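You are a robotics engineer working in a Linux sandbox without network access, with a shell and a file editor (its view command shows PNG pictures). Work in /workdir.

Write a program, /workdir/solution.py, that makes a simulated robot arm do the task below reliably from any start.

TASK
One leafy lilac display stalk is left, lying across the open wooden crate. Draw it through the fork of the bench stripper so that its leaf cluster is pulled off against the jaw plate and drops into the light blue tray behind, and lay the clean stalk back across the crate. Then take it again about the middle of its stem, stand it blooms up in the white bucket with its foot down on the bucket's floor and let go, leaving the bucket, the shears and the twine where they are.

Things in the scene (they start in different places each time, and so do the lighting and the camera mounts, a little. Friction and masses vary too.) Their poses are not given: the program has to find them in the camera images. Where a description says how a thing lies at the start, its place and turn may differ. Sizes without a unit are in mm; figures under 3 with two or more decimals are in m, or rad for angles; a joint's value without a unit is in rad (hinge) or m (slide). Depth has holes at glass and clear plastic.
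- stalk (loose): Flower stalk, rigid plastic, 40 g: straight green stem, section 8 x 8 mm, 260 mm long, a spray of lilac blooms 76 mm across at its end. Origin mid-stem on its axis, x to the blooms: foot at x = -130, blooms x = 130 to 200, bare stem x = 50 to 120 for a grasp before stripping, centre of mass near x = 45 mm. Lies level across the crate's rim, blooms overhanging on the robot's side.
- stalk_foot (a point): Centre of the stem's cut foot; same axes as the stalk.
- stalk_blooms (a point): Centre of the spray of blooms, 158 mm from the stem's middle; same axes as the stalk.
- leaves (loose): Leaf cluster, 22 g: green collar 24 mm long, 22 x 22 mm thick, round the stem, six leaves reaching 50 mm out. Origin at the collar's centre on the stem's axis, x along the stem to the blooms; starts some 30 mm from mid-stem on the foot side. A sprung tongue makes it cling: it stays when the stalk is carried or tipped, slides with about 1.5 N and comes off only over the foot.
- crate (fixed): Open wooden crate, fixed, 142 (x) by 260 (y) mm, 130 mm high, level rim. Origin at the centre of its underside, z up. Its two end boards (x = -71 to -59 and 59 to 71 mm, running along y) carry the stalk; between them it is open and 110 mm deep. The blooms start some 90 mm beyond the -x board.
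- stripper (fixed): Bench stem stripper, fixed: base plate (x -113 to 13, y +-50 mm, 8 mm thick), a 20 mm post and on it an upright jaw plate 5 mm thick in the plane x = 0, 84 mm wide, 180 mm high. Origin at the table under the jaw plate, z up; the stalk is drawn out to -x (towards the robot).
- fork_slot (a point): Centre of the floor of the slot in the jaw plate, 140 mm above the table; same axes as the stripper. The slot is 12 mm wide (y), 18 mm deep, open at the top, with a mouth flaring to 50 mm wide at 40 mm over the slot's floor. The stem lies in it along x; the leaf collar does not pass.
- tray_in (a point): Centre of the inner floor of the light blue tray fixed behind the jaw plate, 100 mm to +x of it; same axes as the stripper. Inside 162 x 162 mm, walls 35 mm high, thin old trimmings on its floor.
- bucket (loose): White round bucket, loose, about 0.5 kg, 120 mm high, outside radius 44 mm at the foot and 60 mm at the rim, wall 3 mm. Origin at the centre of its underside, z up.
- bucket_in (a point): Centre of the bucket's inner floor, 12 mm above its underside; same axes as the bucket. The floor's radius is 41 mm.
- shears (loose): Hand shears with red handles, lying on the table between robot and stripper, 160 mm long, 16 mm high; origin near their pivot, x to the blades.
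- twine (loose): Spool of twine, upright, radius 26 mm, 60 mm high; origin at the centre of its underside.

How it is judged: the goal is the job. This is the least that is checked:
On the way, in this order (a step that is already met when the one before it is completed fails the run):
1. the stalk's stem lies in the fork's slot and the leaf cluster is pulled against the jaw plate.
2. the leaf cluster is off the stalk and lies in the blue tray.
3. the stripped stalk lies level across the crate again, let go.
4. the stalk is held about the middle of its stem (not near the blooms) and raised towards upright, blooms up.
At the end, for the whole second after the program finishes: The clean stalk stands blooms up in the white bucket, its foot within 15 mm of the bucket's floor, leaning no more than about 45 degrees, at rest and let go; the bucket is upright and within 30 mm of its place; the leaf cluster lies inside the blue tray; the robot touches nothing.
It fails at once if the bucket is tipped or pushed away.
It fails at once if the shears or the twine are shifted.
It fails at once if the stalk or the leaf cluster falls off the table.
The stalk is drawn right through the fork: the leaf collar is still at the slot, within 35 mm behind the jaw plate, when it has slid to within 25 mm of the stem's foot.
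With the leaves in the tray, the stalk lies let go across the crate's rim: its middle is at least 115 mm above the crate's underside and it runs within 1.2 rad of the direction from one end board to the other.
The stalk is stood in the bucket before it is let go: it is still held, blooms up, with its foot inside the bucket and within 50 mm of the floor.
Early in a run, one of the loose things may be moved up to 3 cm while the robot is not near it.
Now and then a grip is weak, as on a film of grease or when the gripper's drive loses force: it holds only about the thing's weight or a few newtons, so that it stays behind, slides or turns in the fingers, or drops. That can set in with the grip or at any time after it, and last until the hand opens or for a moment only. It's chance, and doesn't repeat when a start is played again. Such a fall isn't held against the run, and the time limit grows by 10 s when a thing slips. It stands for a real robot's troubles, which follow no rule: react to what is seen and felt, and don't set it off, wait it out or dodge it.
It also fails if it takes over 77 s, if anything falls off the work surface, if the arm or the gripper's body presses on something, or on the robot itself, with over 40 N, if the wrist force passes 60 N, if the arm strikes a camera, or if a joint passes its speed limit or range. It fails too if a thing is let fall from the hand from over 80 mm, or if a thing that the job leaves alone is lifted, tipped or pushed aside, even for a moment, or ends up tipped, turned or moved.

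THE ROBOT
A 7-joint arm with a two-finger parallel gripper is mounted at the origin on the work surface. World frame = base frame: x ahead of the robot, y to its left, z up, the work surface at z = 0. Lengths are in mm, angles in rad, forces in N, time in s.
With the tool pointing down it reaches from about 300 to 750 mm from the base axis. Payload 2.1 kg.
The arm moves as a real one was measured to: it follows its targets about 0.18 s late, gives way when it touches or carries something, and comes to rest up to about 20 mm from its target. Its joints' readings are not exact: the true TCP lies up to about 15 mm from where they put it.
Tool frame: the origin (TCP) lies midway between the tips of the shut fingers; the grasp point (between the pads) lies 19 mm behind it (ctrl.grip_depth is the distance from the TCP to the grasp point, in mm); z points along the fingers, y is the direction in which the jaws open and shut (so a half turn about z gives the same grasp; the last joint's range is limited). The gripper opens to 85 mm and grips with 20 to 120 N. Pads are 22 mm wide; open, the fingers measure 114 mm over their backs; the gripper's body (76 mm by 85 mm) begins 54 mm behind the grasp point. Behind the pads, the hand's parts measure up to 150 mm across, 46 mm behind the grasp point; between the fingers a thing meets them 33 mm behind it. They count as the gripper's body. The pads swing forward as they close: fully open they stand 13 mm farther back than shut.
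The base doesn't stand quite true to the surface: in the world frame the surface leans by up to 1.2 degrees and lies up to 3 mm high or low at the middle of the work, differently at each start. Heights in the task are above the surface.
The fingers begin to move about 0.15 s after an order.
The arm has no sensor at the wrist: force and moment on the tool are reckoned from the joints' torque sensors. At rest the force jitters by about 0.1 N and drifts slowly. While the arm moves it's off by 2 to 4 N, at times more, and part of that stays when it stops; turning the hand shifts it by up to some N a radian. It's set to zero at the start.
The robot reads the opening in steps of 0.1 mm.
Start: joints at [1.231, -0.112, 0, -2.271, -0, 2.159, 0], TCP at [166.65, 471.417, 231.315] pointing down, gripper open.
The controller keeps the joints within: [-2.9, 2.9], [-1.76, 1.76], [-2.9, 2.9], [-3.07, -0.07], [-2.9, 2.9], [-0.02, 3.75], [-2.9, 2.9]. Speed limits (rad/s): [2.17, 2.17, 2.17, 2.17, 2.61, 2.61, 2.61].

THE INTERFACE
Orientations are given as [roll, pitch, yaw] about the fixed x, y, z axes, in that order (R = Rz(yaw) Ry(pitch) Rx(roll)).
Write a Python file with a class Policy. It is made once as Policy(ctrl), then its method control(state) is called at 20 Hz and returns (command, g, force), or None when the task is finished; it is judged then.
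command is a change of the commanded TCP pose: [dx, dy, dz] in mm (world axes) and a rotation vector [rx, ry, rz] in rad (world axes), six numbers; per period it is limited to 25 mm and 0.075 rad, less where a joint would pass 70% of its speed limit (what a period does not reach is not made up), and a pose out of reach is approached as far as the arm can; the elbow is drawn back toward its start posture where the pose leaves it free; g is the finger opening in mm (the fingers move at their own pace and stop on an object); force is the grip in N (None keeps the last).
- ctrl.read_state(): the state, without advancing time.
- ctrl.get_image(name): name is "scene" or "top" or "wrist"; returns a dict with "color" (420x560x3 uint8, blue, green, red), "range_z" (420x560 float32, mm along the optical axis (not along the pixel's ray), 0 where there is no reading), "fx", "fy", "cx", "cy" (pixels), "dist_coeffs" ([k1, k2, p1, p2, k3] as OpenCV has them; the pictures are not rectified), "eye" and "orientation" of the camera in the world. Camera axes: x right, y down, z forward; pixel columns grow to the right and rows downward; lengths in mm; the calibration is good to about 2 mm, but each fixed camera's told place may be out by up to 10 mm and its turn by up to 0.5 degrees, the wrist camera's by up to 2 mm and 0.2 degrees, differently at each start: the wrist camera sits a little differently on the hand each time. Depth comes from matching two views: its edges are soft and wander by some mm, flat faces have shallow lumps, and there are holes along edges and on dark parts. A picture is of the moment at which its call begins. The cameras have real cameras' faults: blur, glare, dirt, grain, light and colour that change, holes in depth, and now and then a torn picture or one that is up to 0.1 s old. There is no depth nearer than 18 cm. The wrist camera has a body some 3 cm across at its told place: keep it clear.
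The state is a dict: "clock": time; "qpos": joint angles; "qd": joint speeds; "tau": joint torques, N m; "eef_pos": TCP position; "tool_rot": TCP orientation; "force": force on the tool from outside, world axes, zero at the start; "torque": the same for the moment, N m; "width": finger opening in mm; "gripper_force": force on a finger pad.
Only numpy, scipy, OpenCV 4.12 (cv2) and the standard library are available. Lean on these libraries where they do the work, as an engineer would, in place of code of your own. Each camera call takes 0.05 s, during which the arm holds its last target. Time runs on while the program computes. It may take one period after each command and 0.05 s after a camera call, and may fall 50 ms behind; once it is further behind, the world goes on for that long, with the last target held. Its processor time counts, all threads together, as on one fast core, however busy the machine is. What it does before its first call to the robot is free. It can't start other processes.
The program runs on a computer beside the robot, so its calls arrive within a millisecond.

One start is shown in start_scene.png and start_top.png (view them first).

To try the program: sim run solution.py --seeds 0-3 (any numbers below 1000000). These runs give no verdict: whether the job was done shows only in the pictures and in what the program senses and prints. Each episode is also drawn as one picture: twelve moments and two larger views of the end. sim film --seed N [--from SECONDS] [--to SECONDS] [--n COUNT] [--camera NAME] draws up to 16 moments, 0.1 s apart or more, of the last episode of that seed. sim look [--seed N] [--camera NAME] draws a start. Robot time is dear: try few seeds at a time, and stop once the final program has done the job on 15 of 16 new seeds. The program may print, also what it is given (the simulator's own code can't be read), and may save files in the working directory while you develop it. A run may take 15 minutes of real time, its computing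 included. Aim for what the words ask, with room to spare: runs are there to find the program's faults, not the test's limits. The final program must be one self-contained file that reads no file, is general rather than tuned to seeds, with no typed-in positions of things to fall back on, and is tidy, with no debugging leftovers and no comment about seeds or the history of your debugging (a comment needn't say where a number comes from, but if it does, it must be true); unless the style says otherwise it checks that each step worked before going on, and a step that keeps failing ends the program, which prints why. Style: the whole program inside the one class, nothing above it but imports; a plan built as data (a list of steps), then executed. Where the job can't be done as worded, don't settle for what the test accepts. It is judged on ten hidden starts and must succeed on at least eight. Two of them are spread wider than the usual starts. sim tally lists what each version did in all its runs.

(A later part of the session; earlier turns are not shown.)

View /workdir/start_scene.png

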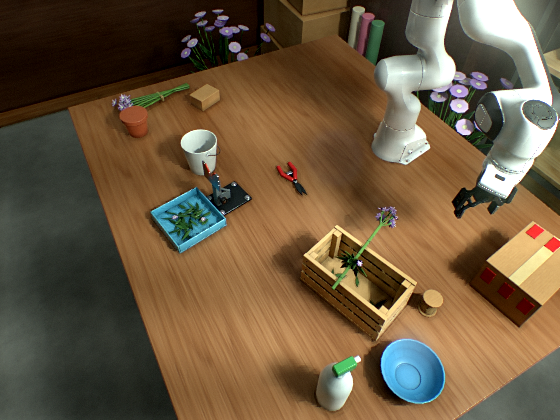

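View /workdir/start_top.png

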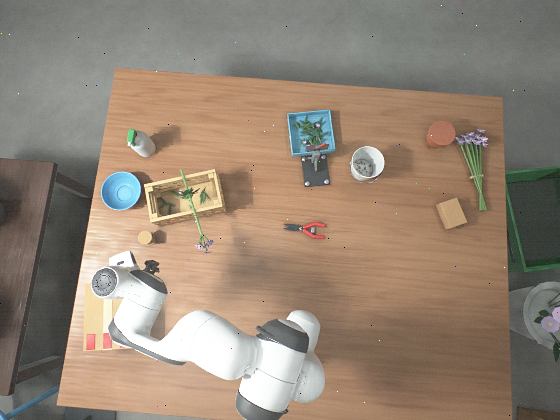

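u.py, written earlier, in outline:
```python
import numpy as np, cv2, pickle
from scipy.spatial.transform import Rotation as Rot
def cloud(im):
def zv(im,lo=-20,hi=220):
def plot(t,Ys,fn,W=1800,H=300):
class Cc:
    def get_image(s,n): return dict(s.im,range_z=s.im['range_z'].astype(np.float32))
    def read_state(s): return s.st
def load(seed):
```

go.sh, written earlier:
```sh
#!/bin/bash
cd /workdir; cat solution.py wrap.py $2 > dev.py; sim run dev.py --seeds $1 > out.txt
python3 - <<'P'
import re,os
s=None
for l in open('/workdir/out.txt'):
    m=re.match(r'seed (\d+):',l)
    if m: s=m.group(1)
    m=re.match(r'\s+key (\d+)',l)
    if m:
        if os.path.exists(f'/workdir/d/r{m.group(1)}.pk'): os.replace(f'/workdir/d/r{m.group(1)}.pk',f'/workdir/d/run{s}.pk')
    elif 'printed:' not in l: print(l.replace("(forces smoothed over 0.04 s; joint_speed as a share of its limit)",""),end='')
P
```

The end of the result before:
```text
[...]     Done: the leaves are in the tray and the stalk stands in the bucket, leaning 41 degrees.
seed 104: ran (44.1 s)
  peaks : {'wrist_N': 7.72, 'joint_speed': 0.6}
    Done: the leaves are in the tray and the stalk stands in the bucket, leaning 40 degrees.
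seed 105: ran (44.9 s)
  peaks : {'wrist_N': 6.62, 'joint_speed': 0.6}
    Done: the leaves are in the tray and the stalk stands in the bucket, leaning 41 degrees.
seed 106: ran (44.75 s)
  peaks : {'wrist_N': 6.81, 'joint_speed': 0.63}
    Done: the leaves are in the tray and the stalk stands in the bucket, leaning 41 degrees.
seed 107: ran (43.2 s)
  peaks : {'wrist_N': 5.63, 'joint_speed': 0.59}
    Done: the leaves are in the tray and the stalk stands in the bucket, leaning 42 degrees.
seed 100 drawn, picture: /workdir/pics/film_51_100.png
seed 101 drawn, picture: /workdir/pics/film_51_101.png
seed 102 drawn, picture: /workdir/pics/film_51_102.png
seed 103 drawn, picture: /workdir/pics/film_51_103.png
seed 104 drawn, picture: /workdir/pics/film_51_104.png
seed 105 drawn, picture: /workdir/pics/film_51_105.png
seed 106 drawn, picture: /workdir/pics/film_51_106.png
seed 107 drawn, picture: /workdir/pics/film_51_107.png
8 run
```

```bash
cd /workdir; sim run solution.py --seeds 108-115 | sed 's/(forces.*limit)//' | grep -v -e printed: -e drawn; sim film --seed 101 --from 14.5 --to 20 --n 12 --camera scene; python3 - <<'E'
from u import *
import glob
T=[]
for s in range(100,116):
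    a=cv2.imread(glob.glob(f'pics/film_*_{s}.png')[0]);o=np.hstack([cv2.resize(a[675:,150:450],(187,280),interpolation=cv2.INTER_AREA),cv2.resize(a[775:1015,720:1080],(420,280),interpolation=cv2.INTER_CUBIC)]);cv2.putText(o,str(s),(3,18),0,.6,(0,255,255),2);T.append(o)
T+=[T[0]*0]*2
cv2.imwrite('m.png',np.vstack([np.hstack(T[k:k+3]) for k in range(0,18,3)]))
a=cv2.imread(glob.glob('pics/part_*_101.png')[0])
T=[cv2.resize(a[r*225:,c*300:][80:170,90:190],(400,360),interpolation=cv2.INTER_CUBIC) for r in range(3) for c in range(4)]
cv2.imwrite('p.png',np.vstack([np.hstack(T[k:k+4]) for k in range(0,12,4)]))
E
```

View /workdir/m.png

View /workdir/p.png

```text
seed 108: ran (44.25 s)
  peaks : {'wrist_N': 8.35, 'joint_speed': 0.62}
    Done: the leaves are in the tray and the stalk stands in the bucket, leaning 40 degrees.
seed 109: ran (45.55 s)
  peaks : {'wrist_N': 7.84, 'joint_speed': 0.65}
    Done: the leaves are in the tray and the stalk stands in the bucket, leaning 39 degrees.
seed 110: ran (43.85 s)
  peaks : {'wrist_N': 3.64, 'joint_speed': 0.64}
    Done: the leaves are in the tray and the stalk stands in the bucket, leaning 41 degrees.
seed 111: stopped at 77.00 s: out of time (77.0 s)
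  peaks : {'wrist_N': 7.23, 'joint_speed': 0.6}
    48.0 s: 'let go' failed: the stalk does not stand still in the bucket
seed 112: ran (43.5 s)
  peaks : {'wrist_N': 6.44, 'joint_speed': 0.67}
    Done: the leaves are in the tray and the stalk stands in the bucket, leaning 40 degrees.
seed 113: ran (46.1 s)
  peaks : {'wrist_N': 6.77, 'joint_speed': 0.62}
    Done: the leaves are in the tray and the stalk stands in the bucket, leaning 40 degrees.
seed 114: ran (45.1 s)
  peaks : {'wrist_N': 6.14, 'joint_speed': 0.6}
    Done: the leaves are in the tray and the stalk stands in the bucket, leaning 40 degrees.
seed 115: ran (44.35 s)
  peaks : {'wrist_N': 6.65, 'joint_speed': 0.62}
    Done: the leaves are in the tray and the stalk stands in the bucket, leaning 41 degrees.
8 run
picture: /workdir/pics/part_6_101.png
```

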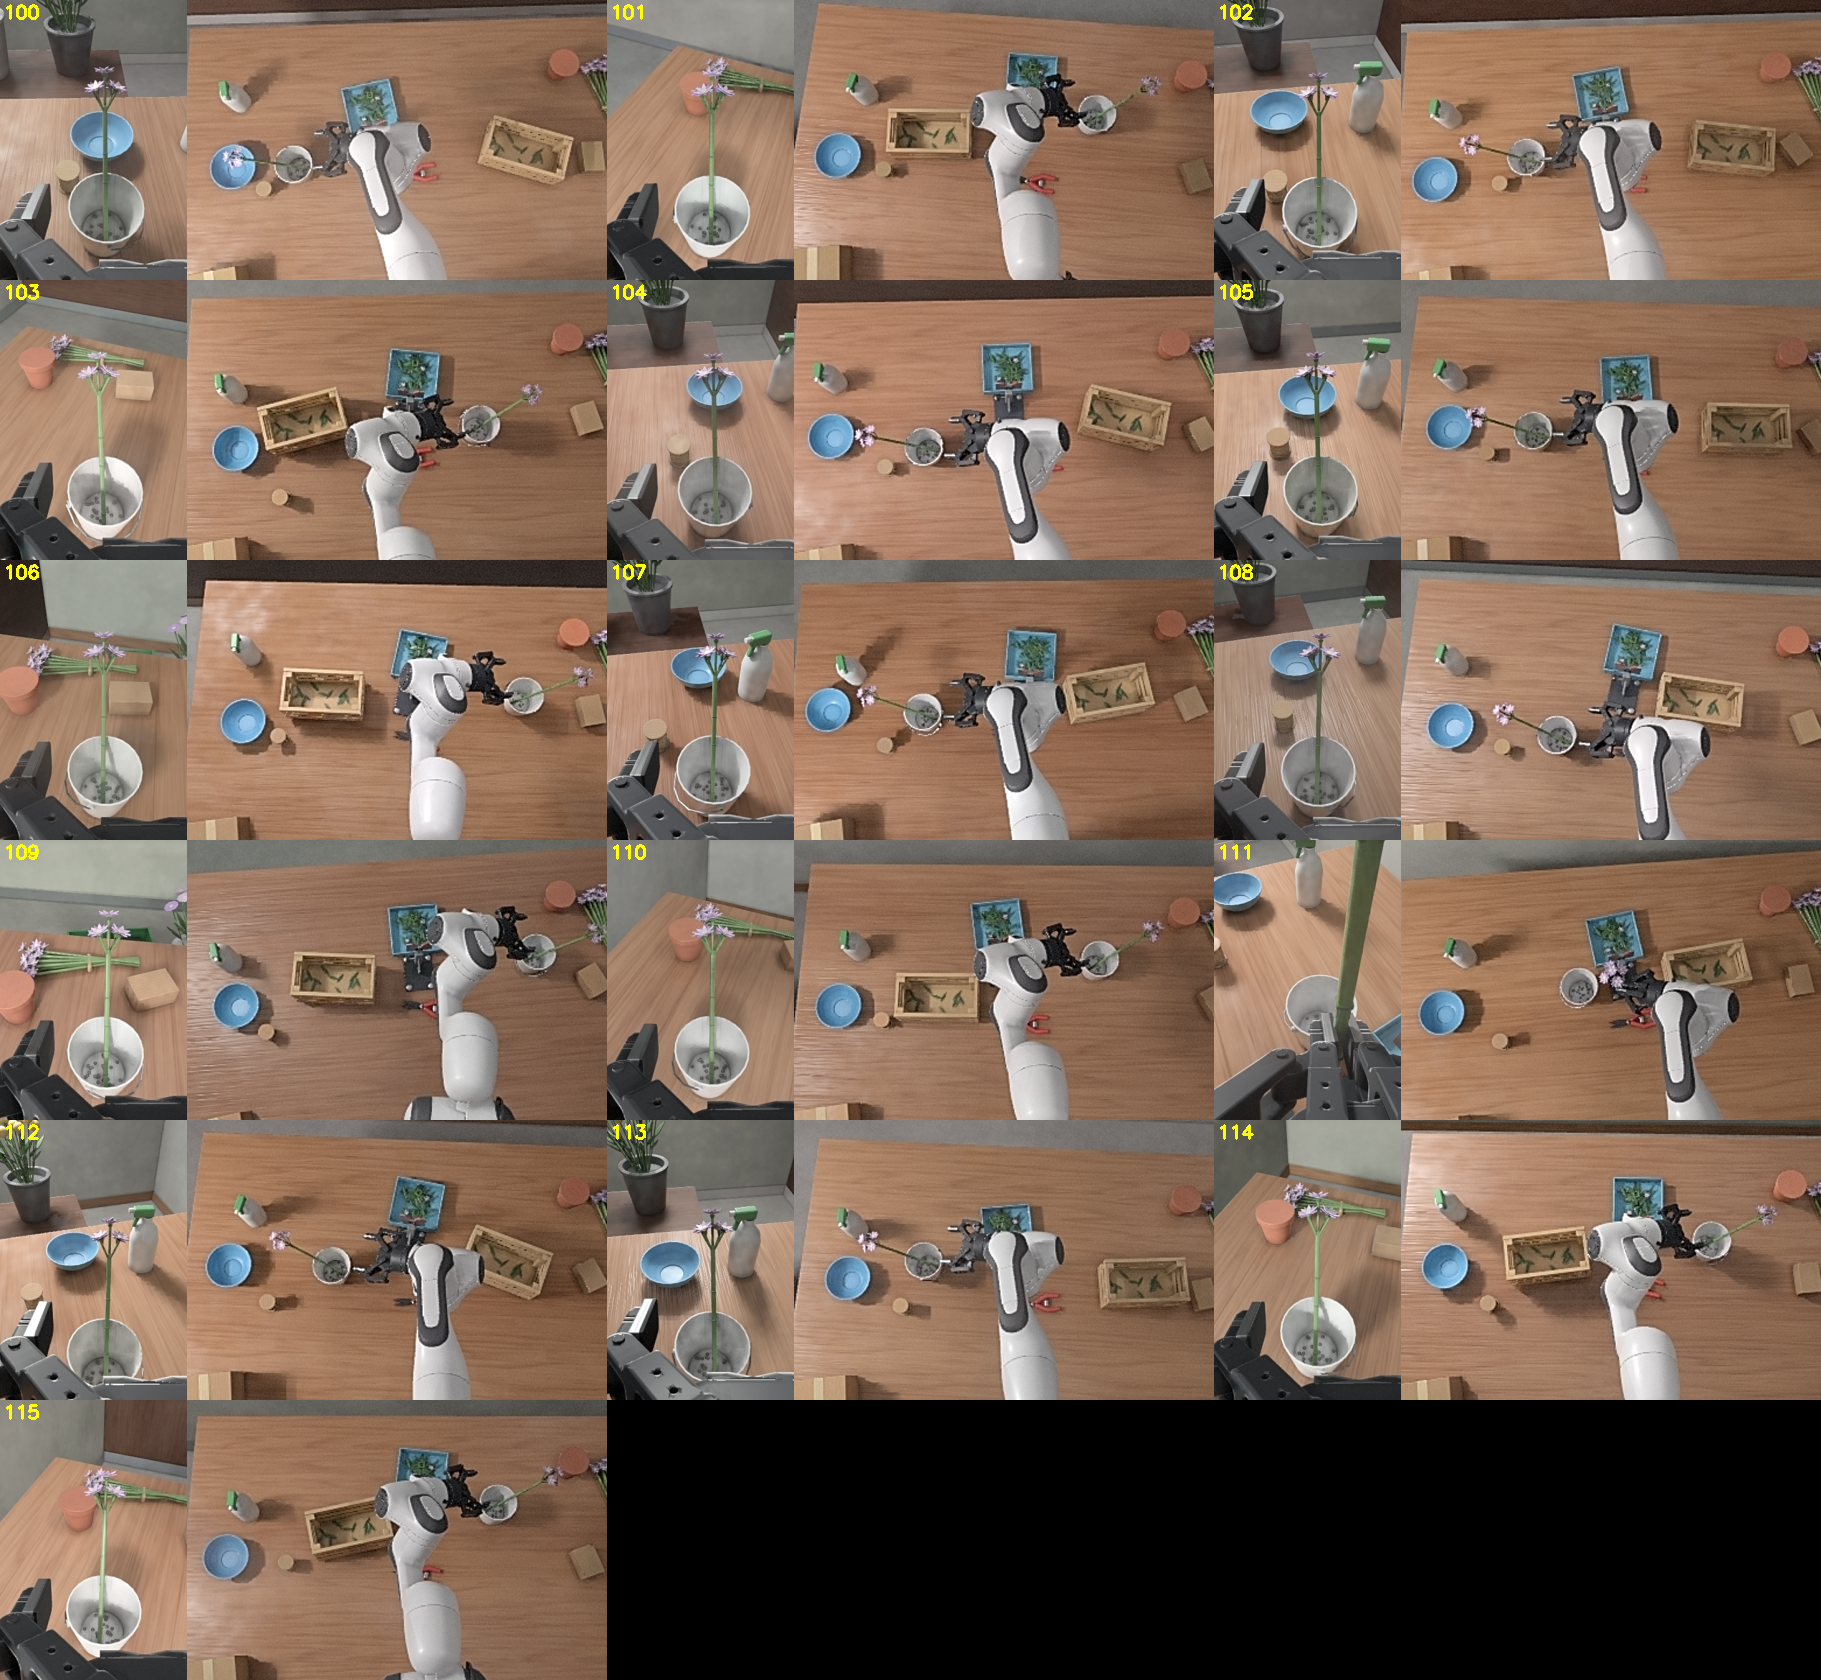

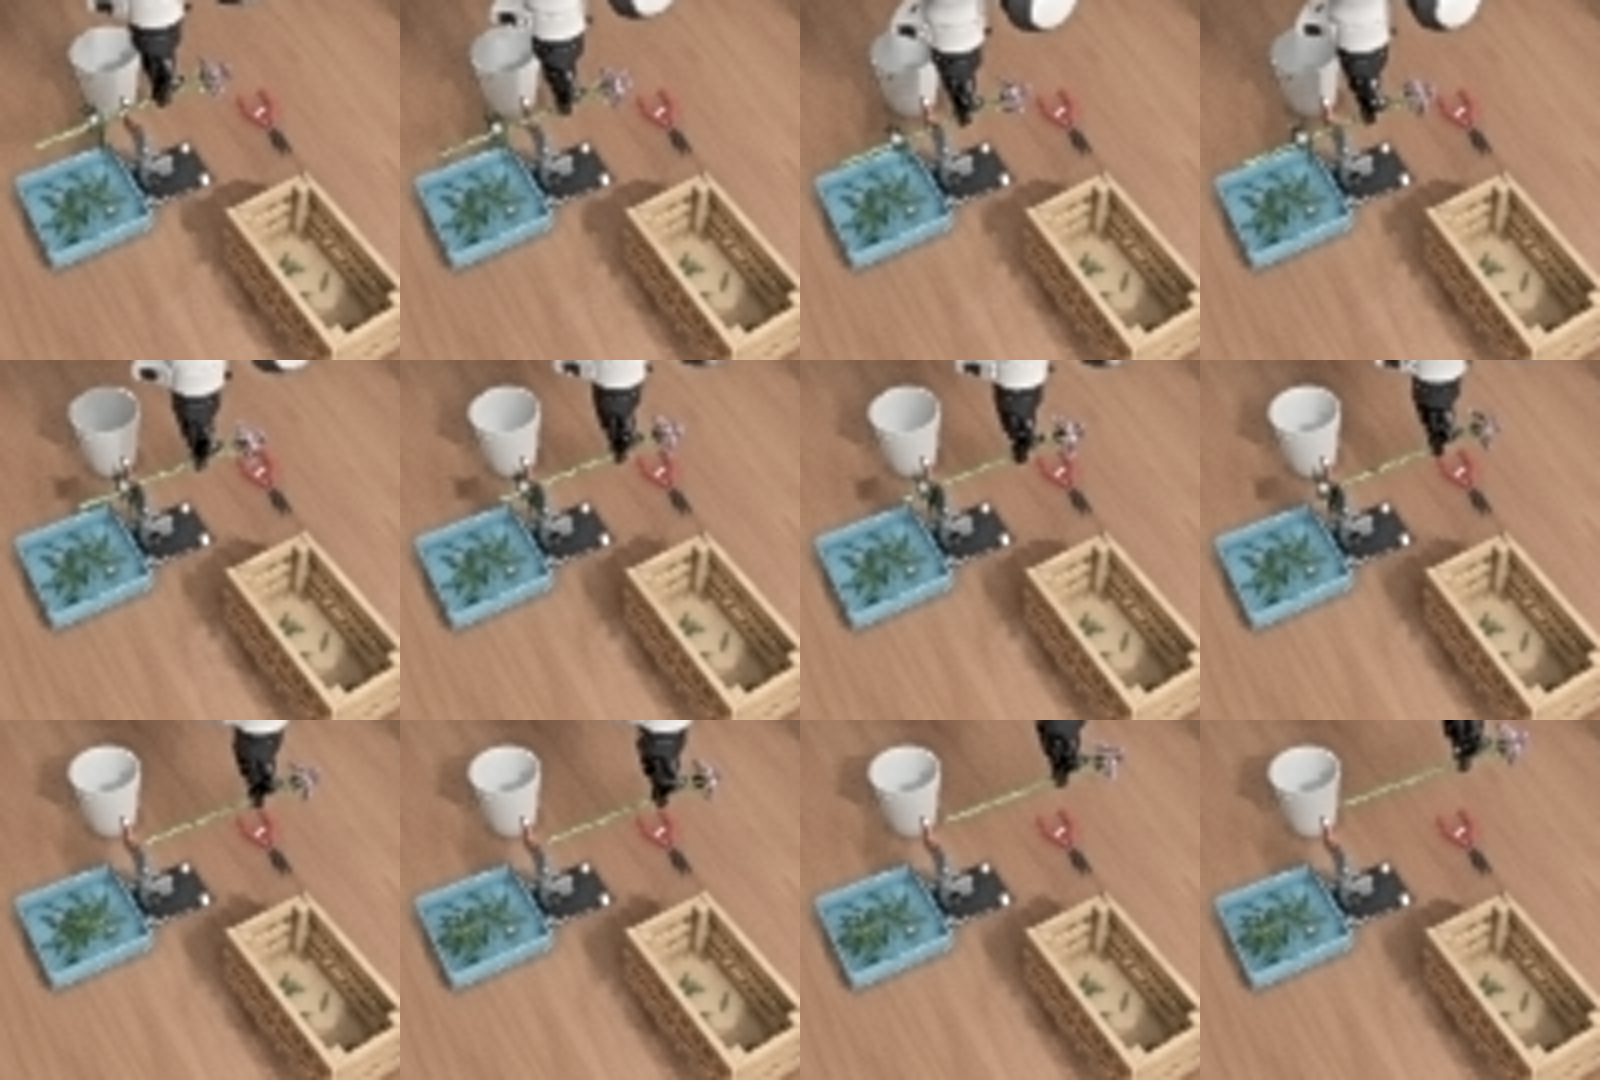

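```bash
cd /workdir; sim film --seed 111 --from 39.4 --to 41.0 --n 16 --camera wrist; python3 - <<'E'
from u import *
import glob
a=cv2.imread(glob.glob('pics/part_*_111.png')[0]);b=cv2.imread(glob.glob('pics/film_*_111.png')[0])
cv2.imwrite('m.png',np.vstack([a,b[225:675]]))
E
```

View /workdir/m.png

```text
picture: /workdir/pics/part_7_111.png
```

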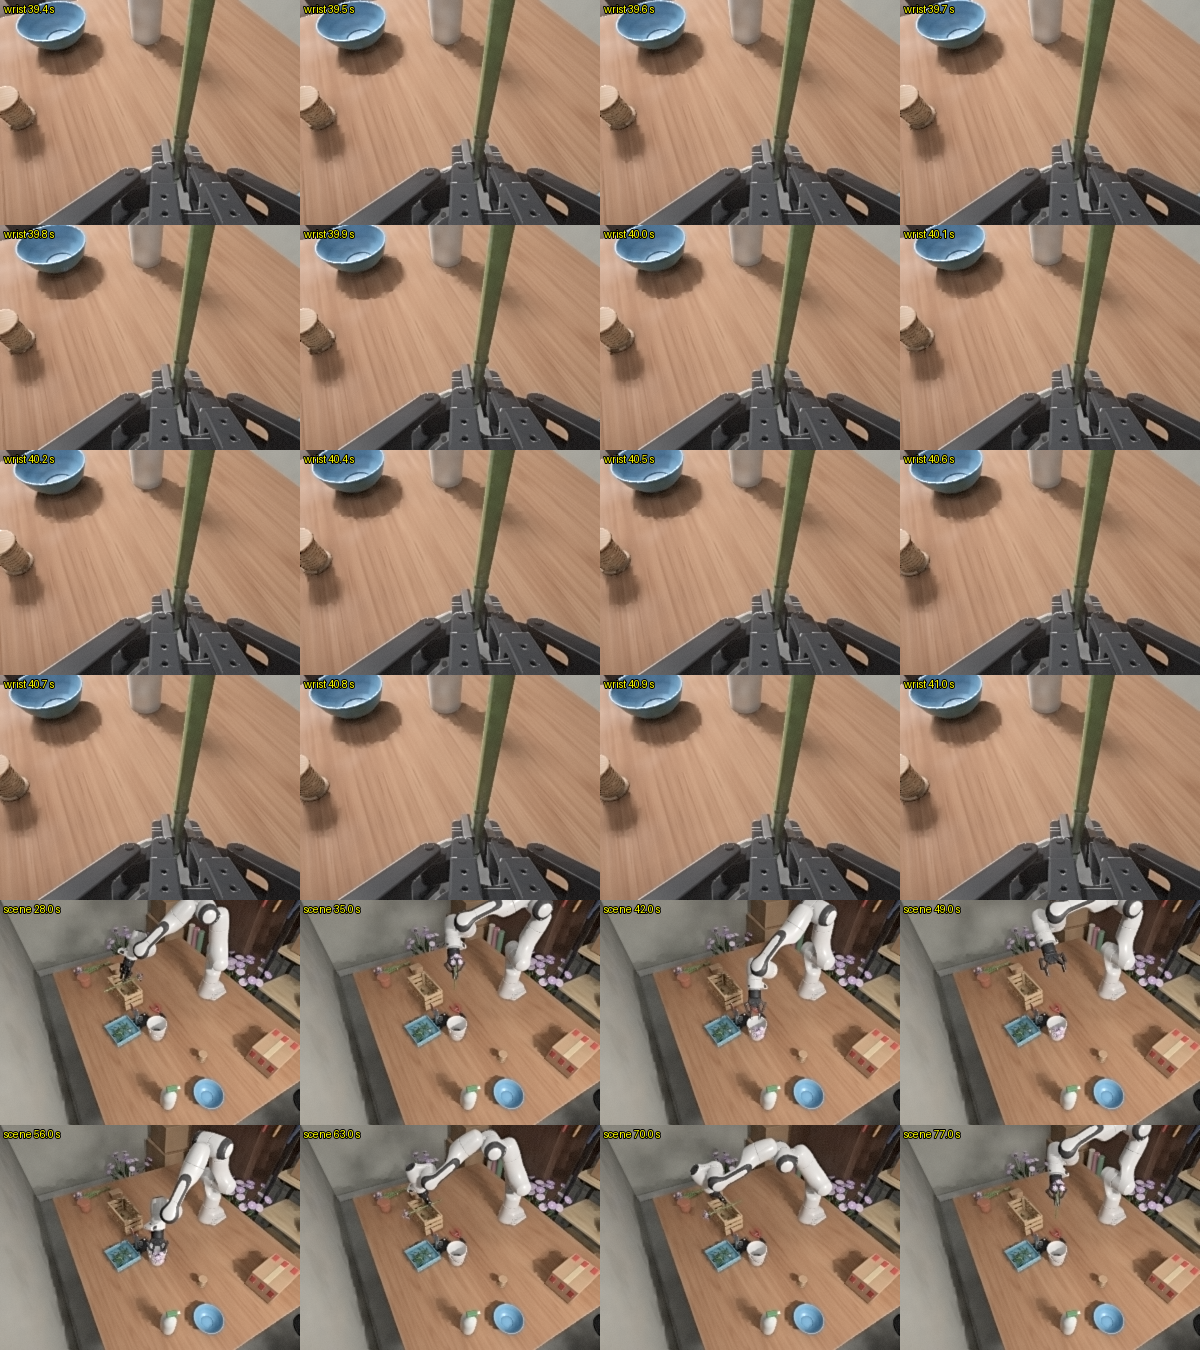

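```bash
cd /workdir; sim film --seed 111 --from 41.1 --to 42.3 --n 12 --camera wrist; sim film --seed 111 --from 45 --to 51.5 --n 4 --camera wrist;  sim film --seed 111 --from 46 --to 46 --n 1 --camera top; python3 - <<'E'
from u import *
import glob,os
A=[cv2.imread(f) for f in sorted(glob.glob('pics/part_*_111.png'),key=os.path.getmtime)[1:]]
cv2.imwrite('m.png',np.vstack([cv2.resize(a,(1200,a.shape[0]*1200//a.shape[1])) for a in A]))
E
```

View /workdir/m.png

```text
picture: /workdir/pics/part_8_111.png
picture: /workdir/pics/part_9_111.png
picture: /workdir/pics/part_10_111.png
```

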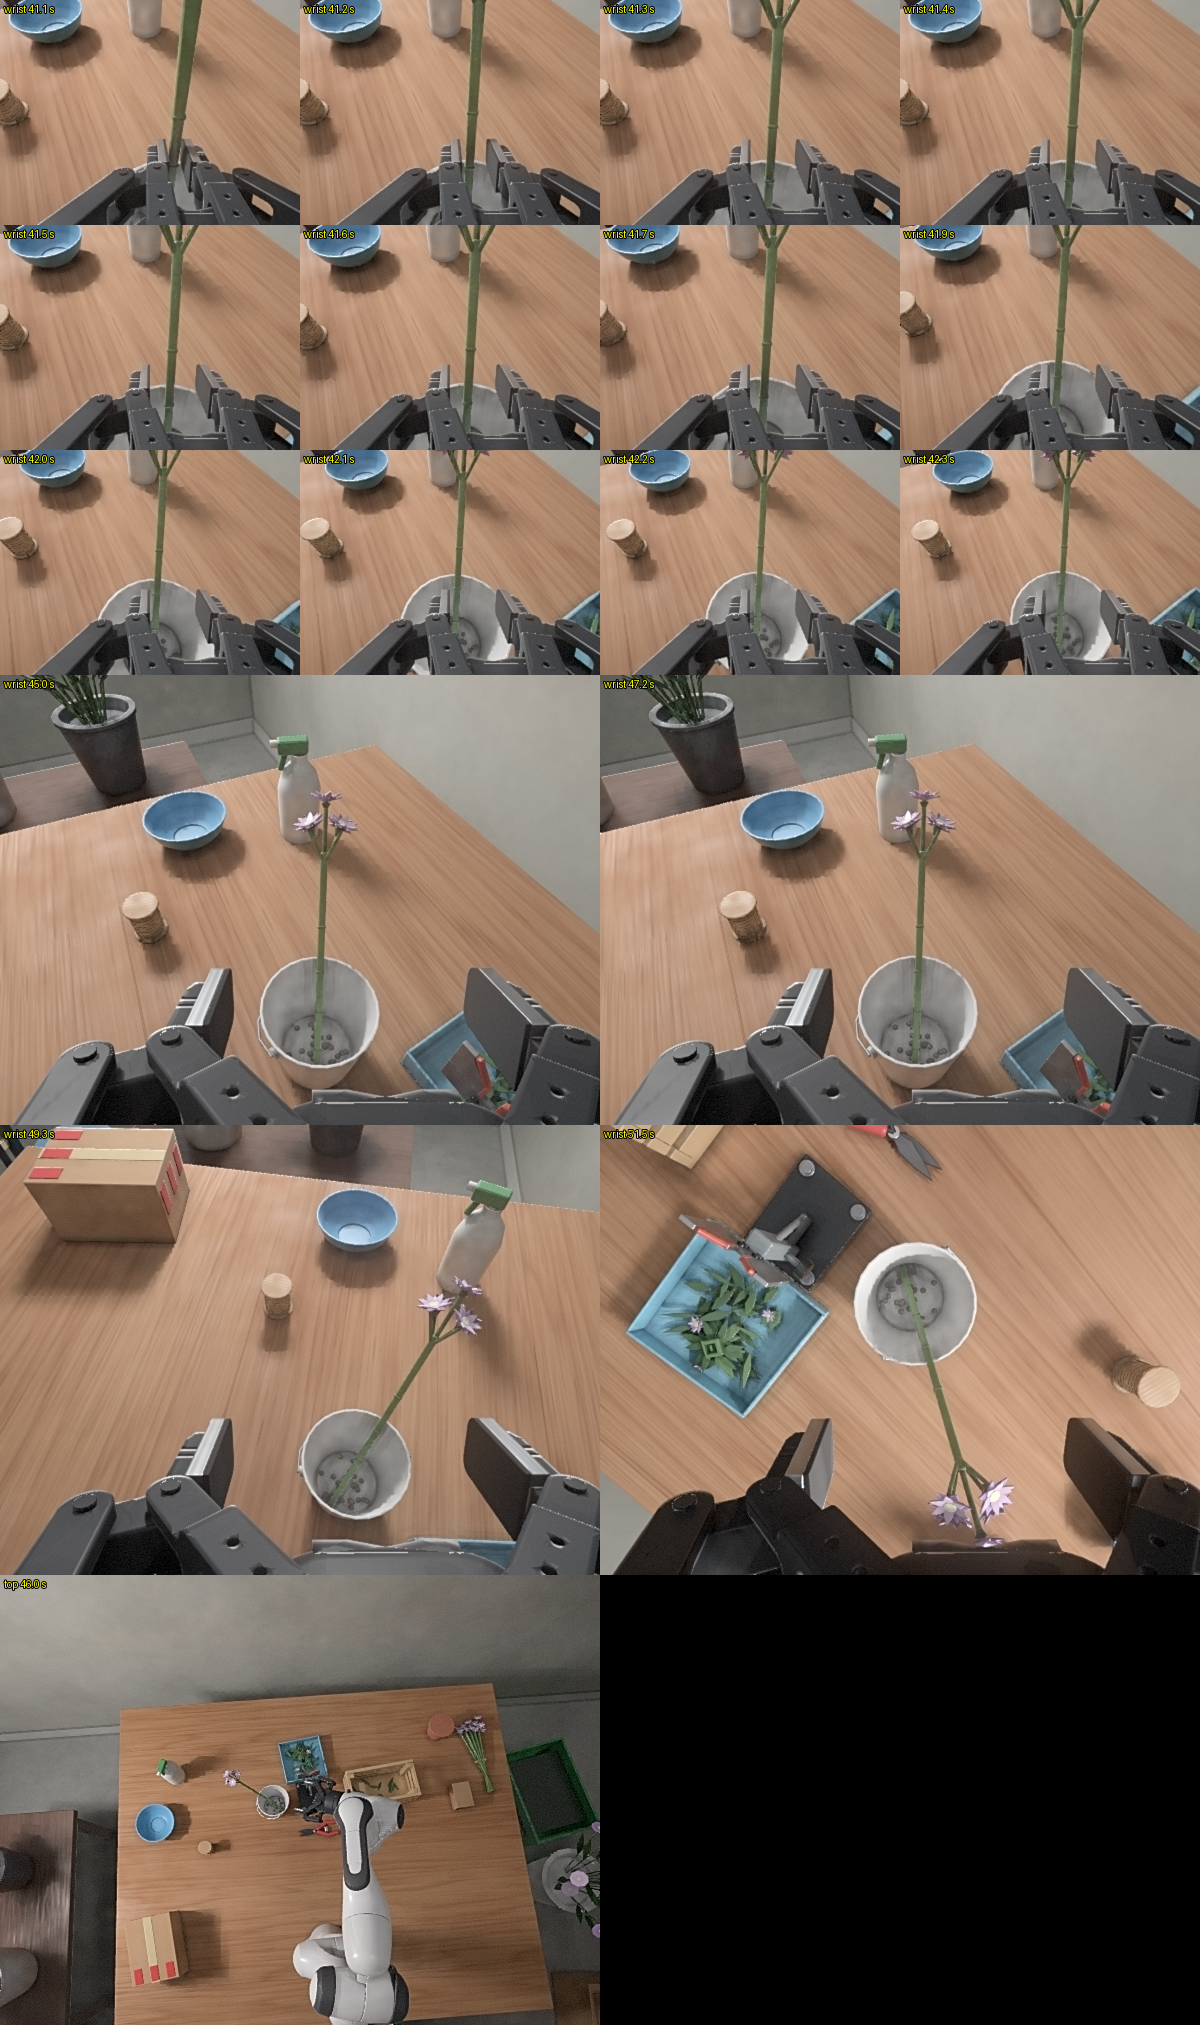

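```bash
cd /workdir; cat > cap.py <<'E'

Base3=Base.control
def _c(s,st): return None if st['clock']>52.5 else Base3(s,st)
Base.control=_c
E
./go.sh 111 cap.py | cut -c1-200; cat > t10.py <<'E'
from u import *
import glob,re
T=[]
for s in [111,*range(12),*range(20,26),*range(30,37)]:
    p,log,ims,look=load(s);last=-9
    for i in ims:
        if i[1]=='wrist' and i[2]['width']>80 and i[0]!='measure fork' and i[2]['clock']-last>4:
            last=i[2]['clock'];look(i);v=p.look('wrist',True);g=p.plant_pixels(v);c=v.points[g&(v.height>-10)];c=c[np.unique(np.round(c/4)@[1e6,1e3,1],return_index=True)[1]]
            L=p.coloured(v,p.LILAC);o=[]
            for b in p.find_blooms(v):
                m=L&(np.linalg.norm(v.points-b,axis=2)<45);ln=p.search_stem(c,b)[0]
                o.append('L%d A%d S%d/%d H%d'%(ln,(v.depth[m]**2).sum()/v.focal**2,*np.percentile(v.hsv[m][:,1],[50,90]),np.median(v.hsv[m][:,0])) if m.any() else 'L%d -'%ln)
            print(s,i[0][:5],' | '.join(o))
            if s==111 and last>40: o=i[3]['color'].copy();o[g]=(0,255,0);o[L]=(255,0,255);T.append(np.hstack([i[3]['color'],o]))
cv2.imwrite('m.png',np.vstack(T))
E
python3 t10.py
```

View /workdir/m.png

```text
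seed 111: ran (1.4 s)
  peaks : {'wrist_N': 0.03, 'joint_speed': 0.0}
    Traceback (most recent call last):
      File "/workdir/dev.py", line 906, in control
        try: r=super().control(st)
               ~~~~~~~~~~~~~~~^^^^
      File "/workdir/dev.py", line 919, in _c
        def _c(s,st): return None if st['clock']>52.5 else Base3(s,st)
                                                           ~~~~~^^^^^^
      File "/workdir/dev.py", line 102, in control
        command = next(self.commands, None)
      File "/workdir/dev.py", line 117, in execute
        yield from action() or ()
      File "/workdir/dev.py", line 881, in g
        yield from a()
    TypeError: 'NoneType' object is not iterable
    
    
1 run
0 find  L246 A447 S44/62 H166
0 check L264 A464 S44/61 H164
0 let g L240 A240 S40/60 H167
1 find  L246 A667 S37/52 H138
1 check L264 A714 S39/54 H136
1 let g L240 A392 S30/50 H137
1 find  
1 find  
1 find  
2 find  L246 A436 S35/45 H168
2 find  L246 A516 S42/52 H167
2 check L258 A467 S40/52 H167
2 let g L246 A167 S23/30 H168
3 find  L54 A280 S39/82 H170 | L234 A678 S50/66 H153 | L114 A1274 S21/23 H120
3 check L54 A530 S34/58 H173 | L252 A713 S51/70 H152 | L114 A977 S20/20 H120
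3 let g L240 A533 S33/48 H152
4 find  L246 A514 S35/53 H156
4 check L264 A551 S38/52 H155
4 let g L246 A231 S31/42 H161
5 find  L0 A397 S26/39 H168 | L234 A681 S59/72 H164 | L48 A2891 S22/30 H162
5 check L0 A172 S36/73 H174 | L264 A716 S59/71 H162 | L108 A2876 S22/29 H162
5 let g L234 A550 S47/63 H163
6 find  L240 A558 S42/58 H143
6 check L0 A176 S35/98 H171 | L258 A688 S40/56 H146
6 let g L234 A420 S30/46 H140
7 find  L246 A634 S48/71 H125
7 check L0 A107 S88/123 H175 | L264 A652 S49/71 H125
7 let g L246 A260 S49/55 H122
8 find  L54 A173 S24/28 H175 | L234 A714 S50/68 H159
8 check L0 A113 S22/64 H175 | L42 A181 S26/33 H175 | L258 A689 S52/68 H159
8 let g L24 A92 S24/28 H132 | L246 A433 S36/54 H156
9 find  L60 A130 S30/76 H173 | L132 A411 S20/23 H120 | L234 A538 S44/58 H153
9 check L258 A716 S44/57 H150 | L114 A627 S20/22 H120
9 let g L204 A463 S33/43 H152
9 find  L222 A1001 S38/54 H152
10 find  L240 A634 S44/63 H160
10 check L264 A653 S45/66 H158
10 let g L240 A343 S33/62 H163
11 find  L240 A508 S35/47 H150
11 check L264 A557 S36/52 H146
11 let g L240 A196 S33/46 H125
20 find  L234 A684 S46/65 H143
20 check L258 A644 S46/64 H141
20 let g L246 A421 S32/48 H139
21 find  L0 A364 S21/24 H173 | L240 A557 S63/86 H170 | L0 A1119 S22/24 H175
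21 find  L54 A329 S24/28 H175 | L240 A732 S56/76 H170 | L84 A3293 S23/26 H174
21 check L0 A426 S22/25 H174 | L264 A551 S66/87 H169
21 let g L234 A411 S41/64 H166
22 find  L84 A490 S27/42 H168 | L0 A743 S26/40 H132 | L240 A688 S54/79 H158
22 check L0 A576 S24/44 H126 | L258 A738 S49/64 H157 | L78 A2358 S25/29 H126
22 let g L192 A465 S44/57 H155
23 find  L0 A289 S25/65 H172 | L246 A563 S48/69 H158 | L126 A4183 S24/28 H134
23 find  L240 A407 S38/55 H163 | L0 A966 S24/33 H142 | L120 A4613 S25/28 H133
23 find  L264 A654 S43/61 H165 | L30 A858 S24/38 H150 | L228 A4234 S27/31 H131
23 check L0 A195 S45/85 H174 | L258 A541 S49/70 H157 | L132 A3759 S24/29 H134
23 let g L78 A237 S65/78 H176 | L240 A292 S45/72 H165
24 find  L240 A542 S46/68 H162 | L0 A649 S29/45 H163 | L108 A4729 S24/27 H140
24 check L264 A555 S51/73 H160 | L0 A725 S27/43 H158 | L102 A4860 S24/28 H143
24 let g L198 A422 S36/52 H158 | L78 A2089 S23/28 H175
25 find  L234 A475 S60/74 H169
25 check L258 A477 S58/71 H169
25 find  L180 A184 S41/46 H174
25 find  
25 find  L180 A154 S43/48 H171
25 find  
25 find  L186 A159 S41/47 H171
25 find  
30 find  L108 A166 S23/32 H168 | L240 A690 S49/61 H157
30 find  L54 A82 S26/33 H159 | L114 A410 S23/29 H167 | L234 A702 S49/64 H155
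30 find  L108 A466 S22/26 H132 | L234 A683 S44/56 H160
30 check L90 A68 S22/25 H172 | L84 A427 S23/33 H132 | L258 A709 S50/63 H155
30 let g L240 A407 S40/65 H157
31 find  L234 A381 S39/51 H163
31 check L252 A455 S40/57 H165
31 let g L252 A281 S30/39 H168
32 find  L246 A467 S49/68 H168
32 find  L180 A1100 S43/62 H166
32 check L258 A485 S51/70 H167
32 let g L240 A393 S37/48 H167
33 find  L234 A538 S38/57 H158
33 find  L156 A531 S34/49 H165
33 check L264 A500 S36/55 H159
33 find  L246 A1106 S29/40 H156
33 check L264 A535 S36/52 H159
33 let g L240 A256 S28/39 H152
34 find  L240 A215 S49/61 H173
34 find  L240 A261 S46/62 H171
34 check L258 A245 S44/63 H172
34 let g L246 A180 S38/56 H173
35 find  L240 A292 S26/34 H162
35 check L264 A390 S27/36 H152
35 let g L240 A86 S23/32 H162
36 find  L234 A415 S47/61 H168
36 find  L234 A285 S44/54 H174
36 check L252 A445 S48/66 H166
36 find  L258 A387 S47/60 H170
36 let g L234 A138 S37/52 H173
Traceback (most recent call last):
  File "/workdir/t10.py", line 15, in <module>
    cv2.imwrite('m.png',np.vstack(T))
                        ~~~~~~~~~^^^
ValueError: need at least one array to concatenate
```

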